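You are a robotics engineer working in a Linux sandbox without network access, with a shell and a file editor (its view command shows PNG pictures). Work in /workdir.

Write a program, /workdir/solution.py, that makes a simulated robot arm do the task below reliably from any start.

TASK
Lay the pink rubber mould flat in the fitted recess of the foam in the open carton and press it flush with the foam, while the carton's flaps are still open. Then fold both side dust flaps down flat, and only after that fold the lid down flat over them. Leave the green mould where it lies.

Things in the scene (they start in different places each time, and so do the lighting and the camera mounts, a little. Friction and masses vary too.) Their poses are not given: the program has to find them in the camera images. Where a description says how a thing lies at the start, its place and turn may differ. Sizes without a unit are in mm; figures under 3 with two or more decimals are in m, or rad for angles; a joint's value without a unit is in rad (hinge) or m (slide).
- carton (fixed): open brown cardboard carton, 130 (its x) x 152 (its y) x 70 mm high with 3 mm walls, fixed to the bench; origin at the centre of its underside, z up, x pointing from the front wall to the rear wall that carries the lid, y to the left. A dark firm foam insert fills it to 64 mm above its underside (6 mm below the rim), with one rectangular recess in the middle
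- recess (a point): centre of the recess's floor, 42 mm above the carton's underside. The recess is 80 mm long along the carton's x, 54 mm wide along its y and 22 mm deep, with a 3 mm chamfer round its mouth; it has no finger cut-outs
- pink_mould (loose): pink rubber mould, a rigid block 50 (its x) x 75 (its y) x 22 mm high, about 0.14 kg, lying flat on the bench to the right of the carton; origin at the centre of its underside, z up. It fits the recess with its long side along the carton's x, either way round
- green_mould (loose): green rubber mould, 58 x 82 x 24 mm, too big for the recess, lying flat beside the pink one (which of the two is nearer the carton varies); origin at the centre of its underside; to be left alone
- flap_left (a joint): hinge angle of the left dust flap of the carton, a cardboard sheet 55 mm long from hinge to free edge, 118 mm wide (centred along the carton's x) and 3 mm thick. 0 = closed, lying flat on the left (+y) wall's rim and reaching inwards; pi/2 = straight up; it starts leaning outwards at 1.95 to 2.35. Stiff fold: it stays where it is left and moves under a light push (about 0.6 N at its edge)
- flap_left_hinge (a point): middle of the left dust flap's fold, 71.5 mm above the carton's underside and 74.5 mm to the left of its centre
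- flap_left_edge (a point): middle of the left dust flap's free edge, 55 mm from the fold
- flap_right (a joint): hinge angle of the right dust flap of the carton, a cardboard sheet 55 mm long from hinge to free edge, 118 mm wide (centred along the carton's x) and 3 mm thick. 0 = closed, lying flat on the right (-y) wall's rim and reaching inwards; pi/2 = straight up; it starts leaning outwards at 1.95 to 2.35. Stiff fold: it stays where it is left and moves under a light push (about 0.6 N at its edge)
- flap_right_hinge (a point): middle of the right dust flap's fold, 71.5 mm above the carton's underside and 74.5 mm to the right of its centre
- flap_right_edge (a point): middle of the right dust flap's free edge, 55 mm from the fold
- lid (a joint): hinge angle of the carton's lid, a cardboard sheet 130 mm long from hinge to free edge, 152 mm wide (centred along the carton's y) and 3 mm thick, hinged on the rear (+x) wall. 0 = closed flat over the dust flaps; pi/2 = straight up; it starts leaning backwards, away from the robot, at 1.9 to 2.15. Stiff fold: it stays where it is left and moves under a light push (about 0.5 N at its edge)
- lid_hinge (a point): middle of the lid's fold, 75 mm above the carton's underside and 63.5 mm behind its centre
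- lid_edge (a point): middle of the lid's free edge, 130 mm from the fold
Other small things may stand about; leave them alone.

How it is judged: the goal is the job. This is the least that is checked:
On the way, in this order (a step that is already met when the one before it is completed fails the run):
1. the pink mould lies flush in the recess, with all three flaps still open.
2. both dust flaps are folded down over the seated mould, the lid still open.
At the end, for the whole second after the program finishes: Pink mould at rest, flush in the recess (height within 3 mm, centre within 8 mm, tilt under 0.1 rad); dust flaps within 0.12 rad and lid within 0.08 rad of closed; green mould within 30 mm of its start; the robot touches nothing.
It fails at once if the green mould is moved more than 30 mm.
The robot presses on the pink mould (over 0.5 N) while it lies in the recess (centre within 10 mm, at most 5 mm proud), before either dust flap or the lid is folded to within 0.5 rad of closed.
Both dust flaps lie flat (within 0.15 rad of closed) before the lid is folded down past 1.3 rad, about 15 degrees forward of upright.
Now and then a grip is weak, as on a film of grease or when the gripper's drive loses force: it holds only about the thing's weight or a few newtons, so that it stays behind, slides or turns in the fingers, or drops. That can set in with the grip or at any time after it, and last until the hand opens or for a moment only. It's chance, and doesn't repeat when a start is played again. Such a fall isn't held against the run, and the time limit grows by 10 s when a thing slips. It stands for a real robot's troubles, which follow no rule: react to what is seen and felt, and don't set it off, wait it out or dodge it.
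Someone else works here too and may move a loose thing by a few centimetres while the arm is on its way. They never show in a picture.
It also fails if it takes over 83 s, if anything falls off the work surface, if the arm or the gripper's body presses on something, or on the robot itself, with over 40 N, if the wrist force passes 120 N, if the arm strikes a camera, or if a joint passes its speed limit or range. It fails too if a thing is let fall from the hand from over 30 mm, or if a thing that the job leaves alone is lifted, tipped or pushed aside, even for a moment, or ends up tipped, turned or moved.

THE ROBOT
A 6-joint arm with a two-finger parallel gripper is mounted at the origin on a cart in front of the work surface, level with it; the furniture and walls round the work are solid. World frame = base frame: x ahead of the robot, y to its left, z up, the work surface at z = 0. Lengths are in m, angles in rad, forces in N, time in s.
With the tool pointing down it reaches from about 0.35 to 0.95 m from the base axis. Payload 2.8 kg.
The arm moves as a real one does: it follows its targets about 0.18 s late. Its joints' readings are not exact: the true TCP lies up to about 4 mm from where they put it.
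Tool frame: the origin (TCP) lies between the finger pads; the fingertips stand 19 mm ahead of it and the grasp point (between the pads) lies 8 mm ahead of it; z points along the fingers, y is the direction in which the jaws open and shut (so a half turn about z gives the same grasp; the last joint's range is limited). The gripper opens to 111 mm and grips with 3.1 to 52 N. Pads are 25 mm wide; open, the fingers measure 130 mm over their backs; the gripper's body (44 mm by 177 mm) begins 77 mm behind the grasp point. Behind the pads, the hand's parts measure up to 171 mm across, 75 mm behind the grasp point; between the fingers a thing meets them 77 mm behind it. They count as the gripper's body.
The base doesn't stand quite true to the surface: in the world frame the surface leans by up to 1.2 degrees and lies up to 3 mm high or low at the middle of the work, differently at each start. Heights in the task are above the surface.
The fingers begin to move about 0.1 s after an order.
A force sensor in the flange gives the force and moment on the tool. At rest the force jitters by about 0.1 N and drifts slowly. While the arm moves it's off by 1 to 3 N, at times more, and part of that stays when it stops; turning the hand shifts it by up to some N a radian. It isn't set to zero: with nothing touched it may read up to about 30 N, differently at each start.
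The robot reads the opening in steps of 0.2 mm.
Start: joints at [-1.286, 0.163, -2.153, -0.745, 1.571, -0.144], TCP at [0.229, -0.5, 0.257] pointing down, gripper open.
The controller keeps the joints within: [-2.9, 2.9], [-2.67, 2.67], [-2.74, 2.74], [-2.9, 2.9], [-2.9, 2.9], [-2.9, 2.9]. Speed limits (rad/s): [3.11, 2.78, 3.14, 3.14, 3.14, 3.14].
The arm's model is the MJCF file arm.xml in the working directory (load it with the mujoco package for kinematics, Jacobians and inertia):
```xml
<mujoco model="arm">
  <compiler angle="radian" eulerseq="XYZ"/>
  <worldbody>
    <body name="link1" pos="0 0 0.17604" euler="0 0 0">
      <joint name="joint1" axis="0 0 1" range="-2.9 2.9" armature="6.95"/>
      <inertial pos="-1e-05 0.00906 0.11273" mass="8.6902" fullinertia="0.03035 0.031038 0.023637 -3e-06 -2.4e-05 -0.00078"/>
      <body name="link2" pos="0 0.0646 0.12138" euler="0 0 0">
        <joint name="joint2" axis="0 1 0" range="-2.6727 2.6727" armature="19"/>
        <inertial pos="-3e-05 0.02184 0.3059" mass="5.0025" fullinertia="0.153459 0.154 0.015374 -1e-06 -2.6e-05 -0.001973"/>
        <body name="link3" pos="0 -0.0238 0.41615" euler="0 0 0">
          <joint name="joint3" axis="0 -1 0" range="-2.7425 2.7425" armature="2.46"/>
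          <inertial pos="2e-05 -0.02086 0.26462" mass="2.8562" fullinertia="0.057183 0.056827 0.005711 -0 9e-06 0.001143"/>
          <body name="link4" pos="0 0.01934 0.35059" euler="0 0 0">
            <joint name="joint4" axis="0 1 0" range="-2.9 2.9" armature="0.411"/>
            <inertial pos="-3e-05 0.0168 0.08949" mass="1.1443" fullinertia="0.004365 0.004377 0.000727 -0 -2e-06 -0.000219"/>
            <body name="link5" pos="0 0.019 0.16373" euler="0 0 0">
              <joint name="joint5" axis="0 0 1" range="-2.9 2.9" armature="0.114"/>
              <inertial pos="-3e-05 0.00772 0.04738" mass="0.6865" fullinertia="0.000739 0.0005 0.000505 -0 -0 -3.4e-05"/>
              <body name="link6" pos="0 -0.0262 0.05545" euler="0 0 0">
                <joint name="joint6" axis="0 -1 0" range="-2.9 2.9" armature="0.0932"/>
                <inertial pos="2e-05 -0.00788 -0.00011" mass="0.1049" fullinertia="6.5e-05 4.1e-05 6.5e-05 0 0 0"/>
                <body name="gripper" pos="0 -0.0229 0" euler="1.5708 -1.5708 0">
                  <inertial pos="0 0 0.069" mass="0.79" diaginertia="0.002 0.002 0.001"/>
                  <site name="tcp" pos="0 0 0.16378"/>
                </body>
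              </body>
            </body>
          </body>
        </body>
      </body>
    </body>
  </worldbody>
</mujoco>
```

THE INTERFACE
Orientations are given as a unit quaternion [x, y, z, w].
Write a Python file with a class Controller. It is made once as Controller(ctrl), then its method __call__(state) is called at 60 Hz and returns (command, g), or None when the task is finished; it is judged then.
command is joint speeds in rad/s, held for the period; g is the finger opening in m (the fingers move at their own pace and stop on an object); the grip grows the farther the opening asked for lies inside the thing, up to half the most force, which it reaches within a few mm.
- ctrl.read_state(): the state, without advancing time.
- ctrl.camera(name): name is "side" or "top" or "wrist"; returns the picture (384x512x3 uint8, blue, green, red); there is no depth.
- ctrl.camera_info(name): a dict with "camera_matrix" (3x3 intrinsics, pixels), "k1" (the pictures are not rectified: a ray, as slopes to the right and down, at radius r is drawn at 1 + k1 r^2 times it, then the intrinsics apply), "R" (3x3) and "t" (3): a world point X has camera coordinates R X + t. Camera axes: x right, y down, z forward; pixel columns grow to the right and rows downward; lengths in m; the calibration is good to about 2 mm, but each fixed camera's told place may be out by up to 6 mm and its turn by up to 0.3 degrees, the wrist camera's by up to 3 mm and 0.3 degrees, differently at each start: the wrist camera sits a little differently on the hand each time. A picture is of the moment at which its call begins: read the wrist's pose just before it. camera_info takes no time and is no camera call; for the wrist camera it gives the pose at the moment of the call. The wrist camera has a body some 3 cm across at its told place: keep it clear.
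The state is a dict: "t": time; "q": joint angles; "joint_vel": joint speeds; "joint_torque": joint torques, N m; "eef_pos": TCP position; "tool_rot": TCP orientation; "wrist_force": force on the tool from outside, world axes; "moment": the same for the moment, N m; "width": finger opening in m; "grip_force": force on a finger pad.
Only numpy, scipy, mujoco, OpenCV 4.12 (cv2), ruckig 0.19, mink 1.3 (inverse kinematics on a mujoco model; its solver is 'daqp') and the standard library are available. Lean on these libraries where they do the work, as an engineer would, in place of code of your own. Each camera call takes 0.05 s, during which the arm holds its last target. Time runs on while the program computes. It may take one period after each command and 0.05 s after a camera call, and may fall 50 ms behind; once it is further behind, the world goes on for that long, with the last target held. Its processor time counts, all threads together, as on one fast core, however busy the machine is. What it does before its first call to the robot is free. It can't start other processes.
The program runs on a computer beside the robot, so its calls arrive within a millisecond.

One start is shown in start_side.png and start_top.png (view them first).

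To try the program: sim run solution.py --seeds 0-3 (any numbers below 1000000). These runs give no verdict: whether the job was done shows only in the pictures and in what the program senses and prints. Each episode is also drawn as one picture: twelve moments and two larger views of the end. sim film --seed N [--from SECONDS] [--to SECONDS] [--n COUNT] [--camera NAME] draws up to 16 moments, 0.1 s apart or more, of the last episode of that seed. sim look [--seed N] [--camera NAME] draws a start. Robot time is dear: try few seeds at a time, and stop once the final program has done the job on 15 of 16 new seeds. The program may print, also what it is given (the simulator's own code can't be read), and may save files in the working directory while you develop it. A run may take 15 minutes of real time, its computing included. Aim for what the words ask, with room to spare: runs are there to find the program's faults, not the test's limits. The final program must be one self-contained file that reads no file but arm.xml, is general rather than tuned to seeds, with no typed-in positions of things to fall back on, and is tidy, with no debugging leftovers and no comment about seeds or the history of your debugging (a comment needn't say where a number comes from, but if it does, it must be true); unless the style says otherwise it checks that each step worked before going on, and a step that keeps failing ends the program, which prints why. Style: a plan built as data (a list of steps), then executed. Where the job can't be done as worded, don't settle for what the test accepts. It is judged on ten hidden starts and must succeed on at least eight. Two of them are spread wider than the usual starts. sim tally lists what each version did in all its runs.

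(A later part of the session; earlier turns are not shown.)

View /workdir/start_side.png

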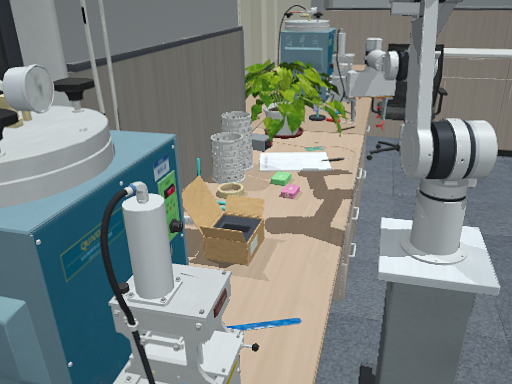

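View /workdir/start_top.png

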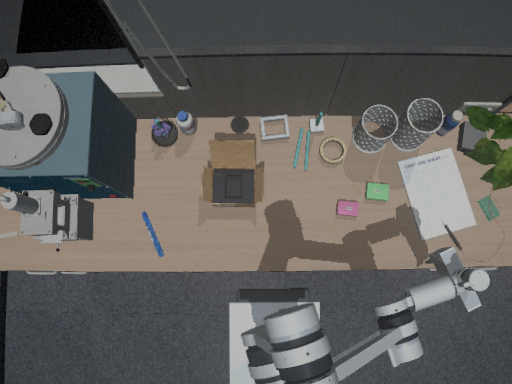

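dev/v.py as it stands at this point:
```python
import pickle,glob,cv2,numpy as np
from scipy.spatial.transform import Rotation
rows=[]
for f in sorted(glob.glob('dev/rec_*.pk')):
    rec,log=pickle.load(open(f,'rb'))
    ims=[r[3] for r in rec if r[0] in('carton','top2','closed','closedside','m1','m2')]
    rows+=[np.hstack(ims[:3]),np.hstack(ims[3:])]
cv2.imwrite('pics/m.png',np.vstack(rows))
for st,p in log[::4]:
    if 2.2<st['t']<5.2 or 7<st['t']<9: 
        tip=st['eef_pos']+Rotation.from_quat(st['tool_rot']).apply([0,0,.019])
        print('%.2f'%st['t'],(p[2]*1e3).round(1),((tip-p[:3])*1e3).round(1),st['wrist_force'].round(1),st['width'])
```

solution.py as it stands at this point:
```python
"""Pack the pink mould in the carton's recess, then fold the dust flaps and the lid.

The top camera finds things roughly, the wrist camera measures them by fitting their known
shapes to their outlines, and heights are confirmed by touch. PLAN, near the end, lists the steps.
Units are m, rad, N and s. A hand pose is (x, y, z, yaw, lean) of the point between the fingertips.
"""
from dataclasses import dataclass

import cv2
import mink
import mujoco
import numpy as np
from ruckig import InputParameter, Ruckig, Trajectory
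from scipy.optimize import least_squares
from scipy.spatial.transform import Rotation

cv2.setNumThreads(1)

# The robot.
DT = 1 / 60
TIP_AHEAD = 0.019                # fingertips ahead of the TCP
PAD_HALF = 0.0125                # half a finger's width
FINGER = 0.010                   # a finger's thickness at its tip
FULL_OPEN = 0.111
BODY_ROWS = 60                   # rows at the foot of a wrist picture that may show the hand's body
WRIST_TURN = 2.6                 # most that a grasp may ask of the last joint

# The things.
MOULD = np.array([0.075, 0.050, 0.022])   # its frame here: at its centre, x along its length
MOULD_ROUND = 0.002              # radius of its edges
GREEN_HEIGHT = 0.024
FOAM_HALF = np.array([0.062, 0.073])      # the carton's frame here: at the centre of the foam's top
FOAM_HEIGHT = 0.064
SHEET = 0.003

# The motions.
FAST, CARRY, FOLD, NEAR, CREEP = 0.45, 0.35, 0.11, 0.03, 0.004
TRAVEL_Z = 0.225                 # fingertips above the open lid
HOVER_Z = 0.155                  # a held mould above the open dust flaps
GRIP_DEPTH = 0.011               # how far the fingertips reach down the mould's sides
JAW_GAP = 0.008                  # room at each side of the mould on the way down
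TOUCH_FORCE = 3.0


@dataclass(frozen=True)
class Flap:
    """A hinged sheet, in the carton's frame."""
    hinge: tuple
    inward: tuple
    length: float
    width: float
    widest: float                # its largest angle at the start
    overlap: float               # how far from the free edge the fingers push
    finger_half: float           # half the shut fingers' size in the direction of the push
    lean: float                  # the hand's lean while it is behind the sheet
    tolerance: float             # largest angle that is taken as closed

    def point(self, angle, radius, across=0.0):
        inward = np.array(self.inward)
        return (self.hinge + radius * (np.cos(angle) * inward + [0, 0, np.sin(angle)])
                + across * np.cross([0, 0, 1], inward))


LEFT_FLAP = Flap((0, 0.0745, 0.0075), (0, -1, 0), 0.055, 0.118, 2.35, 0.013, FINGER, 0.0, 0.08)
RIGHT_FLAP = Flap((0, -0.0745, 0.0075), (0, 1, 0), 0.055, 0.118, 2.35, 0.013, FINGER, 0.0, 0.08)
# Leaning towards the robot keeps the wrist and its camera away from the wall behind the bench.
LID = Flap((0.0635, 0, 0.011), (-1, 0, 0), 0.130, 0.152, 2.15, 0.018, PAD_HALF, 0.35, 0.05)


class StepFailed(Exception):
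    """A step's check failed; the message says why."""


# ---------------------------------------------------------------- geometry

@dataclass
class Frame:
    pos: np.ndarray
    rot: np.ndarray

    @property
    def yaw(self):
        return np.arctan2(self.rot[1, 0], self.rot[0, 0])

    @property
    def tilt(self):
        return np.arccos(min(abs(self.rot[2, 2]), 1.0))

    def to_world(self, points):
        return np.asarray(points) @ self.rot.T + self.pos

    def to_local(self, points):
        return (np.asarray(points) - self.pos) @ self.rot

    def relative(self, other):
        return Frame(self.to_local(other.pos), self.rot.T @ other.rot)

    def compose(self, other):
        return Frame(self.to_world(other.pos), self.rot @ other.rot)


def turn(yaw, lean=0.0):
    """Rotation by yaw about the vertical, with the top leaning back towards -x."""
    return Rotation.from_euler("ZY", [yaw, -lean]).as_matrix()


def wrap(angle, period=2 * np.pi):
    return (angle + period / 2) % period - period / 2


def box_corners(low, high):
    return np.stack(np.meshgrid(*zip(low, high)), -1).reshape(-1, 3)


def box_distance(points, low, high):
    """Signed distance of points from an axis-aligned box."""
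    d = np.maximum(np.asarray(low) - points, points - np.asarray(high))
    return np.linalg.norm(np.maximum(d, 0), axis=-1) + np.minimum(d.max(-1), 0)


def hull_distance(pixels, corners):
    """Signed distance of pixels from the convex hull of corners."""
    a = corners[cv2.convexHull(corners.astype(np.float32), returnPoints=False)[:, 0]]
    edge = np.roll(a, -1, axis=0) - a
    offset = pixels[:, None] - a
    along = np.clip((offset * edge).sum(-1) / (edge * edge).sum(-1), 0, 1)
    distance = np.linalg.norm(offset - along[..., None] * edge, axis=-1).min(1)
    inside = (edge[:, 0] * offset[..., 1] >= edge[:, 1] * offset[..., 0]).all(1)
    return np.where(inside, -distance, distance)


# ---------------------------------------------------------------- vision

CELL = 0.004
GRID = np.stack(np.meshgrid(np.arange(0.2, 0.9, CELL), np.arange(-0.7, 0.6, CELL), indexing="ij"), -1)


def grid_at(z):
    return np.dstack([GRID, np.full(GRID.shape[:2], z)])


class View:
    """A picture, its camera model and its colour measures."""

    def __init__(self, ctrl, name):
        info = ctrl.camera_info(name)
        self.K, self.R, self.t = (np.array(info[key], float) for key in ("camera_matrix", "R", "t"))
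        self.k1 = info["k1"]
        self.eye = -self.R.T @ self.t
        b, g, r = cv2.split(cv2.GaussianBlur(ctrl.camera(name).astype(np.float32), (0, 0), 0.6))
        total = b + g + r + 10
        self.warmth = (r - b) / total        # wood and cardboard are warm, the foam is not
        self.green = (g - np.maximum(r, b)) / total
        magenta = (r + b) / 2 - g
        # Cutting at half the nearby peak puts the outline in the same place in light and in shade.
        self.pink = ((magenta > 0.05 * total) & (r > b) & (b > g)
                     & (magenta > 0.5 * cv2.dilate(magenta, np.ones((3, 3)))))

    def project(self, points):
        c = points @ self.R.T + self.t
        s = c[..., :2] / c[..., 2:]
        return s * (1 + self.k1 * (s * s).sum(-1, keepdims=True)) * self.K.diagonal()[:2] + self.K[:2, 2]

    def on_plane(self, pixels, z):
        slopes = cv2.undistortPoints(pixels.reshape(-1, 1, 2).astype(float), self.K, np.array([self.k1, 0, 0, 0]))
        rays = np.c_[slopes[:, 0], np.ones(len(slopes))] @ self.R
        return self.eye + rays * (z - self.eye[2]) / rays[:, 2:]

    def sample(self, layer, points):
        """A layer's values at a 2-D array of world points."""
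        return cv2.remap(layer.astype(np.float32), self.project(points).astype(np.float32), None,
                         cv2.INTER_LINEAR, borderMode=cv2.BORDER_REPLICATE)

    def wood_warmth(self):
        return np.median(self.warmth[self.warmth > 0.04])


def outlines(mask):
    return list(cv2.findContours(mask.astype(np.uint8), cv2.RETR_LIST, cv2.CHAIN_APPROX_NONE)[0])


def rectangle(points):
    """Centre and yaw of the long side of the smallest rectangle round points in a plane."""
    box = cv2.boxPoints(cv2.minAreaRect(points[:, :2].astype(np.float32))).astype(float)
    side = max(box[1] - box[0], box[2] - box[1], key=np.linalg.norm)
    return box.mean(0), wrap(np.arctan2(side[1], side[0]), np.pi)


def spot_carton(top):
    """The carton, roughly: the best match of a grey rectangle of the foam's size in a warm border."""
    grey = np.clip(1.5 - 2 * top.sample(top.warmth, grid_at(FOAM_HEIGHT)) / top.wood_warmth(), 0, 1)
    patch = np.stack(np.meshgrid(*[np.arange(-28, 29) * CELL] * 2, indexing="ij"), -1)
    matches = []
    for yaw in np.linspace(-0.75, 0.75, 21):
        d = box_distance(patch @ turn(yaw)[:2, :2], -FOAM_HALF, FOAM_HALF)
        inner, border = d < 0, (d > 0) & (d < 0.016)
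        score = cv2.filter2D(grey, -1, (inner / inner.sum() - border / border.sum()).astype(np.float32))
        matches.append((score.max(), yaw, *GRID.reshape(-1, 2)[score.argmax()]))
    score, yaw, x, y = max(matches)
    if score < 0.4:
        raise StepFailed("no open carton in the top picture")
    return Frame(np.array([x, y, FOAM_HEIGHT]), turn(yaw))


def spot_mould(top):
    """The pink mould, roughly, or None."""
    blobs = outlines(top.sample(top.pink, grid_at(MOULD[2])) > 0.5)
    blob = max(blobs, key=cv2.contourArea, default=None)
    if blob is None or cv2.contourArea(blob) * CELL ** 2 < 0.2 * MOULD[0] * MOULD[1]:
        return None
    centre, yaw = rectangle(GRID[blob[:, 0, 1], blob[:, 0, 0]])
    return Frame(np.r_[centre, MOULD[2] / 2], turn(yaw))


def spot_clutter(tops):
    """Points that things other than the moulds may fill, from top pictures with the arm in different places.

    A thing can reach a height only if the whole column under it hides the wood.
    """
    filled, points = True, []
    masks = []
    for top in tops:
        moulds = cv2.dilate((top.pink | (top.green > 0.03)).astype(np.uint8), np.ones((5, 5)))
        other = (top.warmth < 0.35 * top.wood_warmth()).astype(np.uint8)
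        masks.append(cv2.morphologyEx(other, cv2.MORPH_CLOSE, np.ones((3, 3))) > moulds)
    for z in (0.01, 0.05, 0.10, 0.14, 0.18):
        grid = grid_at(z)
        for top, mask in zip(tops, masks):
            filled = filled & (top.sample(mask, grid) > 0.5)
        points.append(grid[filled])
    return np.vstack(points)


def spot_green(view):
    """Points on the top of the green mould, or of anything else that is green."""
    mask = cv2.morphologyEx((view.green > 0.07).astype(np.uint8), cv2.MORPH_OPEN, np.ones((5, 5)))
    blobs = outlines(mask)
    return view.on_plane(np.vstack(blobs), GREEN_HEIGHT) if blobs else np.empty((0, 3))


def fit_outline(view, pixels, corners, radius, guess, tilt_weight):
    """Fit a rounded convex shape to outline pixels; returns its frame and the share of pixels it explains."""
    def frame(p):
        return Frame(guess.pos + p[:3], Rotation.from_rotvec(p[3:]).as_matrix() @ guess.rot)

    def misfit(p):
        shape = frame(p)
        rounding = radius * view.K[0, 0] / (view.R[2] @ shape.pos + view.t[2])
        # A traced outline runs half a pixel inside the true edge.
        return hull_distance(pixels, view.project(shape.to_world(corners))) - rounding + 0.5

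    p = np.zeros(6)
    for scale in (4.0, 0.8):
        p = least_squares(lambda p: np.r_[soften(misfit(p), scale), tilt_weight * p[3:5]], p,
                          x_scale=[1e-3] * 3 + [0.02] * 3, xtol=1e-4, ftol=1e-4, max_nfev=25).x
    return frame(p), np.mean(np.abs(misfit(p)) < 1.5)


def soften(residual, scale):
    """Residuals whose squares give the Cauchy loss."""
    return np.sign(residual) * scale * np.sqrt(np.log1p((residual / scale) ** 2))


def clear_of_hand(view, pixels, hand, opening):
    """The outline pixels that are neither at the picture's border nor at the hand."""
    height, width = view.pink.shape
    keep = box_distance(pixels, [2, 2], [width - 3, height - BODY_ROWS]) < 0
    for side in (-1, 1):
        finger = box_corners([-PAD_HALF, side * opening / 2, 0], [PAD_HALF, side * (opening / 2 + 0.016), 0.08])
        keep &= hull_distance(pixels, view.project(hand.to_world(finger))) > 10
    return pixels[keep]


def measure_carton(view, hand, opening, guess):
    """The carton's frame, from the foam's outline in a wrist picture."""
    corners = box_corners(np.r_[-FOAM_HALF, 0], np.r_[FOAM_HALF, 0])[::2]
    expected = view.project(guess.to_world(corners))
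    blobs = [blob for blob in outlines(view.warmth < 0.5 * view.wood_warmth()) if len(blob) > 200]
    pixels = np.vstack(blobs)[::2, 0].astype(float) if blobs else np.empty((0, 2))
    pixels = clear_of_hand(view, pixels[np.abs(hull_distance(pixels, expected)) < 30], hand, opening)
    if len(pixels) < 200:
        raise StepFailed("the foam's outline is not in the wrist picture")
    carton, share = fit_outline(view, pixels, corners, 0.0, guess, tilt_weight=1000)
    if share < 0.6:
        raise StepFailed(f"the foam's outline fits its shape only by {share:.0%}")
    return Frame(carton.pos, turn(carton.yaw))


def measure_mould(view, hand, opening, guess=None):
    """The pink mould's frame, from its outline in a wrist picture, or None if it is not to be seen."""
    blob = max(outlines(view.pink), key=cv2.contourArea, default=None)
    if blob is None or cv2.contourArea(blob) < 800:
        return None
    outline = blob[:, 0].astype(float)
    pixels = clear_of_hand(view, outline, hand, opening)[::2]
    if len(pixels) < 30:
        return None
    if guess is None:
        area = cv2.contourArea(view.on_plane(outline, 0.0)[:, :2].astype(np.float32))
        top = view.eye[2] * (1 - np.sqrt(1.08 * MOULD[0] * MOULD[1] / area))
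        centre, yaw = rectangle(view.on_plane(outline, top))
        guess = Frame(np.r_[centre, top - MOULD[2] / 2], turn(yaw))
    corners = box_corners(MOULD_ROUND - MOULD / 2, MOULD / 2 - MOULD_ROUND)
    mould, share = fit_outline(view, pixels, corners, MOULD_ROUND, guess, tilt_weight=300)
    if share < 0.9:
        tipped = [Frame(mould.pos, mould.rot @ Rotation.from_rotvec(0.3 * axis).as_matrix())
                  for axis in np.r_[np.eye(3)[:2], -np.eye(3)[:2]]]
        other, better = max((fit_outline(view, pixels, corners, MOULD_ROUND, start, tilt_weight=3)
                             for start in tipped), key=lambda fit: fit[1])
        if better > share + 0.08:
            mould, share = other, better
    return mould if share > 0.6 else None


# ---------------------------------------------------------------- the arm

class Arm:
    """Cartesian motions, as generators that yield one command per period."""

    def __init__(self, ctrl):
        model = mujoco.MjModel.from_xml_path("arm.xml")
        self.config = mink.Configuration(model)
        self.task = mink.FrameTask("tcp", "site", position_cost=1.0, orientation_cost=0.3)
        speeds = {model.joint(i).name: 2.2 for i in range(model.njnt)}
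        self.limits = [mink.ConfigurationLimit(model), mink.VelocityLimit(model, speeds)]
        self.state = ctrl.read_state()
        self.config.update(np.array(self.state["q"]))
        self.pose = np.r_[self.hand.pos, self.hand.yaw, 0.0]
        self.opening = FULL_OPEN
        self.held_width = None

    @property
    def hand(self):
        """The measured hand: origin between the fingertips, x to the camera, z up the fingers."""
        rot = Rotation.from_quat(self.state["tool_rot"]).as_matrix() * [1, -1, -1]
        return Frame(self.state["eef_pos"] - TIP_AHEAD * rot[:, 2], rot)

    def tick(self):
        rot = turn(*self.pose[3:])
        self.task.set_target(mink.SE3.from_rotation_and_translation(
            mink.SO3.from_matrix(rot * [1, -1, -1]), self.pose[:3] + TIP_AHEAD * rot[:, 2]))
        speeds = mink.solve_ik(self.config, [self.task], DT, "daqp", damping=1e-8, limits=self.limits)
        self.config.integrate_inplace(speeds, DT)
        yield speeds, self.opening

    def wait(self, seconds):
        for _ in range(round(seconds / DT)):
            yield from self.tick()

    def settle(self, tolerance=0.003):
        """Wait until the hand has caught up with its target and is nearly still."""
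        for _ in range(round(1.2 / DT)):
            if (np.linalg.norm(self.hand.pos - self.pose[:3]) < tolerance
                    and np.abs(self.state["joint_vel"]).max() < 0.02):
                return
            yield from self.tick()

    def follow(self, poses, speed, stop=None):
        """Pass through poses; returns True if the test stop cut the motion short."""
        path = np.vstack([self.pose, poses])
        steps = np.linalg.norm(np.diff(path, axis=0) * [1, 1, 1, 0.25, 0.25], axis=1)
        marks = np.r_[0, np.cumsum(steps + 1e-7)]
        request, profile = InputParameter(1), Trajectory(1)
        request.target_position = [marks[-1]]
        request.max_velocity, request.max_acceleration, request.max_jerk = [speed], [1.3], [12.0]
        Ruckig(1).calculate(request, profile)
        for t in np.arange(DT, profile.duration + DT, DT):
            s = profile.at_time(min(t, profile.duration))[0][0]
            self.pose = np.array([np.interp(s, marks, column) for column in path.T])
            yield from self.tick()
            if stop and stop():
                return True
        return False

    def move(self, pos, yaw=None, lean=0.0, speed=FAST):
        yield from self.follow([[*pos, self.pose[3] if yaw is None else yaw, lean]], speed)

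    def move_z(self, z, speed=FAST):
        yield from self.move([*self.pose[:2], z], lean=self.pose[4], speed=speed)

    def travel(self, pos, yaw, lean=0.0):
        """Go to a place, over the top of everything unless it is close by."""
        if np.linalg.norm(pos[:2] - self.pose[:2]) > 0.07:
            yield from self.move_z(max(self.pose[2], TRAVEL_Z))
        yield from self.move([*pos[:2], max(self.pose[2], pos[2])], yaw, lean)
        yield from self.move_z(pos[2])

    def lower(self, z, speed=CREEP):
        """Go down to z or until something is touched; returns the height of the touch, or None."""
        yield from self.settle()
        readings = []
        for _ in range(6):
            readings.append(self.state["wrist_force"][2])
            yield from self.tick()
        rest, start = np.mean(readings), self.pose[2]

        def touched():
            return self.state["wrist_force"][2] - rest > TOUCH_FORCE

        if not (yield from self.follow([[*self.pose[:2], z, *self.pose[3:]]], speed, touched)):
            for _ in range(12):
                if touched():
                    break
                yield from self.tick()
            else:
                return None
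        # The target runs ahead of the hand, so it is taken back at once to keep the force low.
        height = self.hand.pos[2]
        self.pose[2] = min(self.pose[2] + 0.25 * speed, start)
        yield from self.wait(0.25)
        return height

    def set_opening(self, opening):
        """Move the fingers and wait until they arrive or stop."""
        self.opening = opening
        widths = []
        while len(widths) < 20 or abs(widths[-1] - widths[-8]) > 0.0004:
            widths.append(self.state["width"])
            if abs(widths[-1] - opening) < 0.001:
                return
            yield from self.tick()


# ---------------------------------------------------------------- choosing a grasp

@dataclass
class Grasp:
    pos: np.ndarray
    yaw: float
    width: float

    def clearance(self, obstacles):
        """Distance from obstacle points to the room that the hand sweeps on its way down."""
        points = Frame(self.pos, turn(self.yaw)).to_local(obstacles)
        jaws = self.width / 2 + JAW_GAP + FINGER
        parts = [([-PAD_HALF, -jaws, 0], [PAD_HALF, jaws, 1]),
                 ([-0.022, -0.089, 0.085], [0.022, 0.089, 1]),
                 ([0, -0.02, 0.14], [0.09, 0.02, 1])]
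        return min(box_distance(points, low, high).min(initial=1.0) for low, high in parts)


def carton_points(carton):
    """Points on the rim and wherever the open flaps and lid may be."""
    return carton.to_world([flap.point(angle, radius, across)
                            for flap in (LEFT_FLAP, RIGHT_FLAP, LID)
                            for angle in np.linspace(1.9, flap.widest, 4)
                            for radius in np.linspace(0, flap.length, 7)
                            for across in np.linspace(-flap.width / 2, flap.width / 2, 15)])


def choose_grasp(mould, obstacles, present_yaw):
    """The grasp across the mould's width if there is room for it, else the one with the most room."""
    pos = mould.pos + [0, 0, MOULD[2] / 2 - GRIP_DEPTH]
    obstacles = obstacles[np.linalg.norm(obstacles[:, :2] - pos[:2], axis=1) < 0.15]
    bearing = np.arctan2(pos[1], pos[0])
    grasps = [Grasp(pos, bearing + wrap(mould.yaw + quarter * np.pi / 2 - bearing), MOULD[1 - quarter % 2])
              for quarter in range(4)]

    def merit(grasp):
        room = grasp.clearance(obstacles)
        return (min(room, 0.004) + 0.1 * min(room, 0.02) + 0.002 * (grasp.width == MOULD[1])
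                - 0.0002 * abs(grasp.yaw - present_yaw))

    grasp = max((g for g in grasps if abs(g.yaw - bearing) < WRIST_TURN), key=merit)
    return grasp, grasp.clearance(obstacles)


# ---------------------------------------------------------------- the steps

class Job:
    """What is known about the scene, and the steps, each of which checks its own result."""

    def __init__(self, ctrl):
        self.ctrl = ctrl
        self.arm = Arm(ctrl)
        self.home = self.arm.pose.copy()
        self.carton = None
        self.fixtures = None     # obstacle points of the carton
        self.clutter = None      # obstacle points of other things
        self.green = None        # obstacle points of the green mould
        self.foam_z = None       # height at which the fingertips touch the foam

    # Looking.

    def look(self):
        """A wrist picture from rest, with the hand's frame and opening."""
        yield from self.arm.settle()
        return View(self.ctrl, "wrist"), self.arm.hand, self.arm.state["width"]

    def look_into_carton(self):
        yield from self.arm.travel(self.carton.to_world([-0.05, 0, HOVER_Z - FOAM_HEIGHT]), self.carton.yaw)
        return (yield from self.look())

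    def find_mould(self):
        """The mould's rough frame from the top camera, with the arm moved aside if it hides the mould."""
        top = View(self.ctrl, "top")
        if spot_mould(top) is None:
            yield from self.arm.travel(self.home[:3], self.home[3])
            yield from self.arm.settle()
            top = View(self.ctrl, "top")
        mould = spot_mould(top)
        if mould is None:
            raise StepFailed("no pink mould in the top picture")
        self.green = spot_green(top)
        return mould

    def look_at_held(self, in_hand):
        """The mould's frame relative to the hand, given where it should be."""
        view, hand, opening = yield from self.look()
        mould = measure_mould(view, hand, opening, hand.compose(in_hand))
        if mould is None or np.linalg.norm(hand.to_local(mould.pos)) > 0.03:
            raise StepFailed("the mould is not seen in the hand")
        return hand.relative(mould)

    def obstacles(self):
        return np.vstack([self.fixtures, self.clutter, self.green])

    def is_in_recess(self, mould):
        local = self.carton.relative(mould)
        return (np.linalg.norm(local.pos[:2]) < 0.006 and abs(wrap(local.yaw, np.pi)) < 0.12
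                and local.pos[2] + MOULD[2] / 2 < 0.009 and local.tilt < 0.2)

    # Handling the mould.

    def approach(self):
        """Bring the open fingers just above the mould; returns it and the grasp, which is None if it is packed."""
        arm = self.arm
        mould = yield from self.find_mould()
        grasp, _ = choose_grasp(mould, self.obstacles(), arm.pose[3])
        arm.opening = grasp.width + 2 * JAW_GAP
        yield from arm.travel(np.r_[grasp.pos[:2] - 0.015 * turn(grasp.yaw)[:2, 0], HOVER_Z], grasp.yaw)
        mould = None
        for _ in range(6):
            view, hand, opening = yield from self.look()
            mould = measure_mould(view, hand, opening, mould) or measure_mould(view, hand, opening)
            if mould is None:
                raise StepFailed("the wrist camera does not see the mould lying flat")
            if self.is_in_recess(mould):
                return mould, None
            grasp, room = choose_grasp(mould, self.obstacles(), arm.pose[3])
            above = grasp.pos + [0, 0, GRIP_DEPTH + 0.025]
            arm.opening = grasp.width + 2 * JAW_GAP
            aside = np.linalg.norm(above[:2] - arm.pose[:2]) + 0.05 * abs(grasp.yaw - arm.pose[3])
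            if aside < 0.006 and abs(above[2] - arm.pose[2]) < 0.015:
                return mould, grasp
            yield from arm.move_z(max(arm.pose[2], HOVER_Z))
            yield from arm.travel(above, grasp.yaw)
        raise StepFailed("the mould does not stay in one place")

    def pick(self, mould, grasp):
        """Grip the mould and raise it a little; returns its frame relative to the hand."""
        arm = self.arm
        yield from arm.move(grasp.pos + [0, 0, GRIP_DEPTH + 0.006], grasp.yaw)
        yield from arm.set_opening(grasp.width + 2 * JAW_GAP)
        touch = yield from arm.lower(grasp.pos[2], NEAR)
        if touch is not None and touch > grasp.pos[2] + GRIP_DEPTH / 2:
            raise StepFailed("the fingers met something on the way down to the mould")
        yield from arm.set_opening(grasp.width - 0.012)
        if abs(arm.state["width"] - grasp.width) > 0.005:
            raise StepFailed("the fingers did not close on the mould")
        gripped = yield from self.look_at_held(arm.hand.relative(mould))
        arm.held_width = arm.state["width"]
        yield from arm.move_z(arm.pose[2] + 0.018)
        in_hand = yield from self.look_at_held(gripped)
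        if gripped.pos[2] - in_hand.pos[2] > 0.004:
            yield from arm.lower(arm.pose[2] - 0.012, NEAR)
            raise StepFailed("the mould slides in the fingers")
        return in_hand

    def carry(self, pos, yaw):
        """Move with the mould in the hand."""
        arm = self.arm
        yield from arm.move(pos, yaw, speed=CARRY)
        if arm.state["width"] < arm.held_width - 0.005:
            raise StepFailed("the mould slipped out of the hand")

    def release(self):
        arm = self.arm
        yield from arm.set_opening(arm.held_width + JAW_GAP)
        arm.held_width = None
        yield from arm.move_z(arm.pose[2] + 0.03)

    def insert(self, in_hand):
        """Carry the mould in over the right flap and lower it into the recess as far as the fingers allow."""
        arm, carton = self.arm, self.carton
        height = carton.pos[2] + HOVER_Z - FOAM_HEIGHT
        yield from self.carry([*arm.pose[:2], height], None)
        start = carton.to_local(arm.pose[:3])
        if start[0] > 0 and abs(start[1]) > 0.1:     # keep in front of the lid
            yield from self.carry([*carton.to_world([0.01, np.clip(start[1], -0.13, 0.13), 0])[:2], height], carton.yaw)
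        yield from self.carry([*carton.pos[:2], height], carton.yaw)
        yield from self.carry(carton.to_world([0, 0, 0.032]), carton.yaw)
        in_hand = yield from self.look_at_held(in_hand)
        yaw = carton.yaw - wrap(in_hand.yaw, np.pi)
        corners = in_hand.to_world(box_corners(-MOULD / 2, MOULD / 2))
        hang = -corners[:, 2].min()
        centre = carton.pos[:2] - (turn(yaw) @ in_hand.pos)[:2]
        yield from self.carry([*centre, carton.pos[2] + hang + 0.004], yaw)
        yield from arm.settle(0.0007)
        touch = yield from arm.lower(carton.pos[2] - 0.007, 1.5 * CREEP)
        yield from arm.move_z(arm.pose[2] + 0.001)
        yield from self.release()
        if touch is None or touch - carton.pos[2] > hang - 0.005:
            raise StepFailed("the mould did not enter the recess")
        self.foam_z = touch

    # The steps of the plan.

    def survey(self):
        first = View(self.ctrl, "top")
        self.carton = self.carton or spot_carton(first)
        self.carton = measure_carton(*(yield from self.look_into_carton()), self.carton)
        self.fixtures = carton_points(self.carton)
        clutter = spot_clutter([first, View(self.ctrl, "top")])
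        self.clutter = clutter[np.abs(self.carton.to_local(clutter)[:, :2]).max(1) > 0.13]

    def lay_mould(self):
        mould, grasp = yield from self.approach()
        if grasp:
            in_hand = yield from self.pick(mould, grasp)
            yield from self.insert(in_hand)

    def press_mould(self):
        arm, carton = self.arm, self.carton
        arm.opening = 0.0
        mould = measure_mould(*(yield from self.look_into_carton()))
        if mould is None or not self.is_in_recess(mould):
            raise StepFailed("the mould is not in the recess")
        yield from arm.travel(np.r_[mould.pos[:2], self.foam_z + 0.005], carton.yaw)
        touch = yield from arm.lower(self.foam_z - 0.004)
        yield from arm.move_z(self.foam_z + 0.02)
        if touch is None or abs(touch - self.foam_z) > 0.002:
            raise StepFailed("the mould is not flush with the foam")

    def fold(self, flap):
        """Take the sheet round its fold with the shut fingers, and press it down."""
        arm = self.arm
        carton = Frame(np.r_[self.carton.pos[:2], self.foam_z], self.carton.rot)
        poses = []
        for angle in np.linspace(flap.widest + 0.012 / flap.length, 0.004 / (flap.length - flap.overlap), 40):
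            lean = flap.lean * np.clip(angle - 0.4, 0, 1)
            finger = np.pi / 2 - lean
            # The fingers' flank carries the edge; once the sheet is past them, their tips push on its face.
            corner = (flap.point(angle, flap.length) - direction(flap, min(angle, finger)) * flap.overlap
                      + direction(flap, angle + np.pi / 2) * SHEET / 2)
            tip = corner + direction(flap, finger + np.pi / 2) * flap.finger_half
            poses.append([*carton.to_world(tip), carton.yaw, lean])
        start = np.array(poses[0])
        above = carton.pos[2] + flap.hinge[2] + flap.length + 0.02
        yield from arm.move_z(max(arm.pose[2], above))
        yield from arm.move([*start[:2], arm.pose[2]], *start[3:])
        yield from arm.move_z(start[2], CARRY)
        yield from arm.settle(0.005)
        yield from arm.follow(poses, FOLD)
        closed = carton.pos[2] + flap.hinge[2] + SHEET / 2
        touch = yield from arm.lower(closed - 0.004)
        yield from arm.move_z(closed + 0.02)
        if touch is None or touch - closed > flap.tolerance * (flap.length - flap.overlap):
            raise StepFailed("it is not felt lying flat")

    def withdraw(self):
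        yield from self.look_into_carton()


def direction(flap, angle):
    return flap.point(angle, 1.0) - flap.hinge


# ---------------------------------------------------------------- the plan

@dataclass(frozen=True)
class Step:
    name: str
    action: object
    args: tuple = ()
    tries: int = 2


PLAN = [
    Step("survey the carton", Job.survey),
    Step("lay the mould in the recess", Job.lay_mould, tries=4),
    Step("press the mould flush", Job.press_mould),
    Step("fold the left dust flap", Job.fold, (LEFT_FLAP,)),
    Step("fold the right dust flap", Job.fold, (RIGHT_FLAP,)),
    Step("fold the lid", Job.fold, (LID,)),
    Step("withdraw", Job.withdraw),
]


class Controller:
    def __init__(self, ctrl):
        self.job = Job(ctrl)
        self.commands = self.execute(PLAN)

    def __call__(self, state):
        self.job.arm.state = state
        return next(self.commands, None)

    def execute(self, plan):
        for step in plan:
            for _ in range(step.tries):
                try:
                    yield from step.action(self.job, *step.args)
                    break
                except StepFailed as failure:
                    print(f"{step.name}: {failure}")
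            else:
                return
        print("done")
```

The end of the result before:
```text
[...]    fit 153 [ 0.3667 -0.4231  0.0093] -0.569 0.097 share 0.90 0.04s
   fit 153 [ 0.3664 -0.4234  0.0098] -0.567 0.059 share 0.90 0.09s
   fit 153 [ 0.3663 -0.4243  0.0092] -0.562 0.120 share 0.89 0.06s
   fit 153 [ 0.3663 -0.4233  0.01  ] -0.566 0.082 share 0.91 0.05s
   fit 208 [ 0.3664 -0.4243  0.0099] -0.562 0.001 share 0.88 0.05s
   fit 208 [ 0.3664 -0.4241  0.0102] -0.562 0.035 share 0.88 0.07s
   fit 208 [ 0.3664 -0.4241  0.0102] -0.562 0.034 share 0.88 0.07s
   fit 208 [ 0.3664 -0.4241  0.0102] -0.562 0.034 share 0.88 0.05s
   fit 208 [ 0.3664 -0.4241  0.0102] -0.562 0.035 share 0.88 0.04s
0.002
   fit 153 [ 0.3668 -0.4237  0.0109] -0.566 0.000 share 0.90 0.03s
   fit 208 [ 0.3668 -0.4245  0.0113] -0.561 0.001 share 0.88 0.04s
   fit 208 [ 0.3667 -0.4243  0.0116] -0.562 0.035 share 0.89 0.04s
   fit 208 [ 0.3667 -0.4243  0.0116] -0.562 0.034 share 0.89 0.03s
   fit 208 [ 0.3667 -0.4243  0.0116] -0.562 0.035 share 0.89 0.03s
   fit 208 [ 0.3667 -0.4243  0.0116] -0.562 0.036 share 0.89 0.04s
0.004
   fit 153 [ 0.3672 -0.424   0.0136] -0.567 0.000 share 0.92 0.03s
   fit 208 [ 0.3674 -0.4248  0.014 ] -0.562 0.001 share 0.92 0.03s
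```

```bash
cd /workdir; sed -i 's/^MOULD_ROUND = 0.002 /MOULD_ROUND = 0.003 /' solution.py; cat > dev/hook.py <<'E'

import pickle,os
np.set_printoptions(precision=4,suppress=True,linewidth=200)
_S={'rec':[],'log':[]}
def _t(): return '%5.1f'%_S['c'].job.arm.state['t']
_C=Controller
class _Ctrl:
    def __init__(s,c): s.c=c
    def read_state(s): return s.c.read_state()
    def camera_info(s,n): s.i=s.c.camera_info(n); return s.i
    def camera(s,n):
        st=s.c.read_state(); im=s.c.camera(n); _S['rec'].append((n,st,s.i,im)); return im
class Controller(_C):
    def __init__(s,c): _S['c']=s; super().__init__(_Ctrl(c))
    def __call__(s,st):
        _S['log'].append((st,s.job.arm.pose.copy())); r=super().__call__(st)
        if r is None:
            n=len(os.listdir('dev/runs')); pickle.dump((_S['rec'],_S['log']),open(f'dev/runs/{n}.pk','wb')); print('saved',n)
        elif 'tamper' in globals(): r=tamper(s,st,r)
        return r
_fo=fit_outline
def fit_outline(*a,**k):
    r=_fo(*a,**k)
    if k['tilt_weight']>10 or r[1]>.9: print(_t(),'fit',len(_S['rec'])-1,r[0].pos,'yaw %.3f tilt %.3f share %.2f'%(r[0].yaw,r[0].tilt,r[1]))
    return r
_lo=Arm.lower
def _lower(s,z,speed=CREEP):
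    n=len(_S['log']); z0=s.pose[2]; r=yield from _lo(s,z,speed)
    F=np.array([l[0]['wrist_force'] for l in _S['log'][n:]]); F=F-np.median(F,0)
    print(_t(),'lower %.4f..%.4f'%(z0,z),r and round(r,4),'F',F[np.linalg.norm(F,axis=1).argmax()].round(1)); return r
Arm.lower=_lower
_lh=Job.look_at_held
def _held(s,*a):
    r=yield from _lh(s,*a); print('      in hand',r.pos,'%.3f %.3f'%(r.yaw,r.tilt),'w %.4f f %.1f'%(s.arm.state['width'],s.arm.state['grip_force'])); return r
Job.look_at_held=_held
E
cat > dev/run.sh <<'E'
cd /workdir; mkdir -p dev/runs; cat solution.py dev/hook.py $2 > dev/try.py; sim run dev/try.py --seeds $1
E
bash dev/run.sh 0
```

```text
seed 0: ran (47.39 s, 0.57 s of it while the program computed)
  peaks (forces smoothed over 0.04 s; joint_speed as a share of its limit): {'wrist_N': 56.6, 'joint_speed': 0.36}
  printed:
      3.4 fit 1 [0.5264 0.1007 0.0682] yaw -0.236 tilt 0.001 share 1.00
      6.8 fit 4 [ 0.3671 -0.4237  0.0133] yaw -0.562 tilt 0.000 share 0.94
      8.3 fit 5 [ 0.3669 -0.4246  0.0125] yaw -0.564 tilt 0.001 share 0.91
     10.1 lower 0.0295..0.0125 None F [ 1.9  0.  -0.7]
     10.5 fit 6 [ 0.3665 -0.426   0.0125] yaw -0.557 tilt 0.002 share 0.82
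          in hand [-0.0002 -0.0015 -0.0005] 0.006 0.002 w 0.0502 f 26.0
     11.3 fit 7 [ 0.3673 -0.4273  0.0321] yaw -0.558 tilt 0.007 share 0.82
          in hand [-0.0002 -0.0015 -0.0005] 0.005 0.003 w 0.0502 f 26.0
     15.1 fit 8 [0.5278 0.099  0.1022] yaw -0.230 tilt 0.006 share 0.82
          in hand [ 0.0002 -0.0015  0.0005] 0.006 0.004 w 0.0502 f 26.0
     19.5 lower 0.0828..0.0612 0.0691 F [-11.2  -1.5  14.7]
     21.2 fit 9 [0.5248 0.1006 0.0611] yaw -0.235 tilt 0.001 share 1.00
     24.8 lower 0.0741..0.0651 0.0688 F [-4.2  0.   8.2]
     30.6 lower 0.0821..0.0741 0.0783 F [-2.5 -0.9  7.5]
     36.7 lower 0.0821..0.0741 0.0772 F [-4.6  0.8  7.9]
     44.7 lower 0.0856..0.0776 0.0811 F [-2.3 -0.4  7.9]
    done
    saved 0
seed 0 drawn, picture: /workdir/pics/film_4_0.png
1 run
```

View /workdir/pics/film_4_0.png

```bash
cd /workdir; cat > dev/show.py <<'E'
import sys,pickle,cv2,numpy as np
rec,log=pickle.load(open(f'dev/runs/{sys.argv[1]}.pk','rb'))
ims=[]
for i,r in enumerate(rec):
    if r[0]=='wrist' and (len(sys.argv)<3 or str(i) in sys.argv[2:]): im=r[3].copy(); cv2.putText(im,'%d t=%.1f'%(i,r[1]['t']),(5,375),0,.7,(0,255,255),2); ims.append(im)
while len(ims)%3: ims.append(ims[0]*0)
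cv2.imwrite('pics/m.png',np.vstack([np.hstack(ims[i:i+3]) for i in range(0,len(ims),3)]))
F=np.array([l[0]['wrist_force'] for l in log]);F-=np.median(F,0)
for (st,p),f in list(zip(log,F))[::4]:
    if np.linalg.norm(f)>9: print('%.2f'%st['t'],p.round(4),f.round(1))
E
python dev/show.py 0
```

View /workdir/pics/m.png

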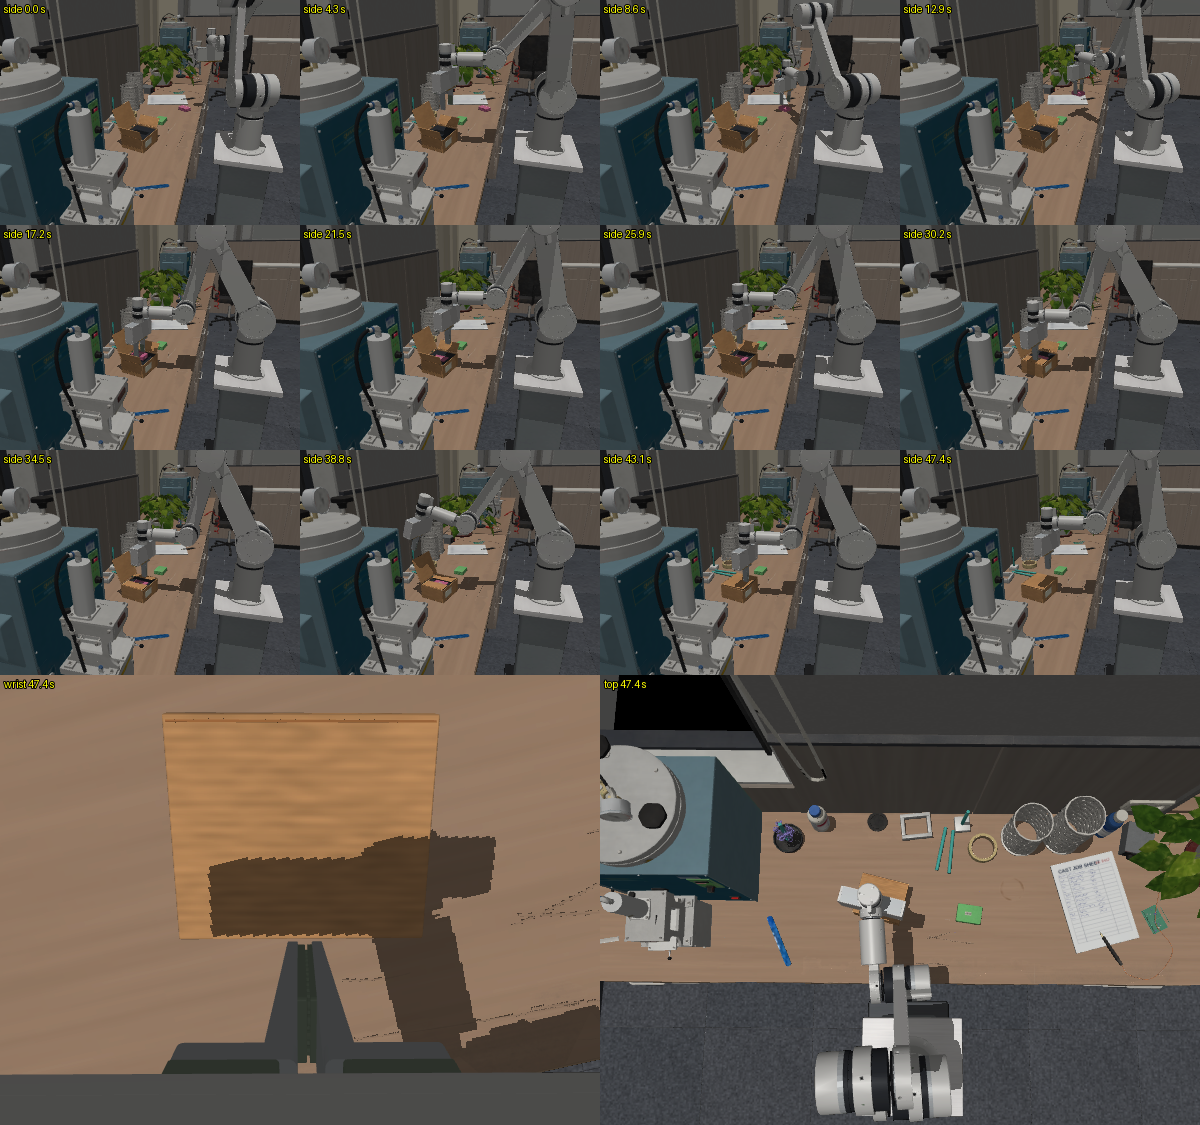

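```text
19.31 [ 0.5265  0.1021  0.0691 -0.2413  0.    ] [-9.5 -1.4 10.1]
19.38 [ 0.5265  0.1021  0.0691 -0.2413  0.    ] [-11.7  -1.7  12.7]
19.44 [ 0.5265  0.1021  0.0691 -0.2413  0.    ] [-11.5  -1.6  12.7]
19.51 [ 0.5265  0.1021  0.0691 -0.2413  0.    ] [-11.4  -1.9  12.7]
19.57 [ 0.5265  0.1021  0.0695 -0.2413  0.    ] [-11.3  -1.6  12.7]
19.64 [ 0.5265  0.1021  0.0701 -0.2413  0.    ] [-11.6  -1.4  12.9]
19.71 [ 0.5265  0.1021  0.0701 -0.2413  0.    ] [-11.6  -1.6  13. ]
19.77 [ 0.5265  0.1021  0.0701 -0.2413  0.    ] [-14.8  -6.4  16.3]
19.84 [ 0.5265  0.1021  0.0701 -0.2413  0.    ] [-20.2 -20.3  28.7]
19.91 [ 0.5265  0.1021  0.0701 -0.2413  0.    ] [-29.3 -25.3  37.6]
19.98 [ 0.5265  0.1021  0.0706 -0.2413  0.    ] [-31.4 -26.7  39.3]
20.04 [ 0.5265  0.1021  0.0747 -0.2413  0.    ] [-29.6 -26.4  39.8]
24.69 [ 0.5248  0.1006  0.0686 -0.2357  0.    ] [-4.  -0.3  8.1]
24.76 [ 0.5248  0.1006  0.0686 -0.2357  0.    ] [-4.3  0.   8.1]
24.96 [ 0.5248  0.1006  0.0746 -0.2357  0.    ] [-4.4 -0.2  8. ]
36.56 [ 0.5164  0.059   0.0768 -0.2357  0.    ] [-4.7  1.   8.2]
36.62 [ 0.5164  0.059   0.0768 -0.2357  0.    ] [-5.1  0.9  8.2]
36.69 [ 0.5164  0.059   0.0768 -0.2357  0.    ] [-4.7  1.5  8.3]
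36.76 [ 0.5164  0.059   0.0774 -0.2357  0.    ] [-4.7  1.   8.6]
36.83 [ 0.5164  0.059   0.0813 -0.2357  0.    ] [-4.7  1.2  8.5]
```

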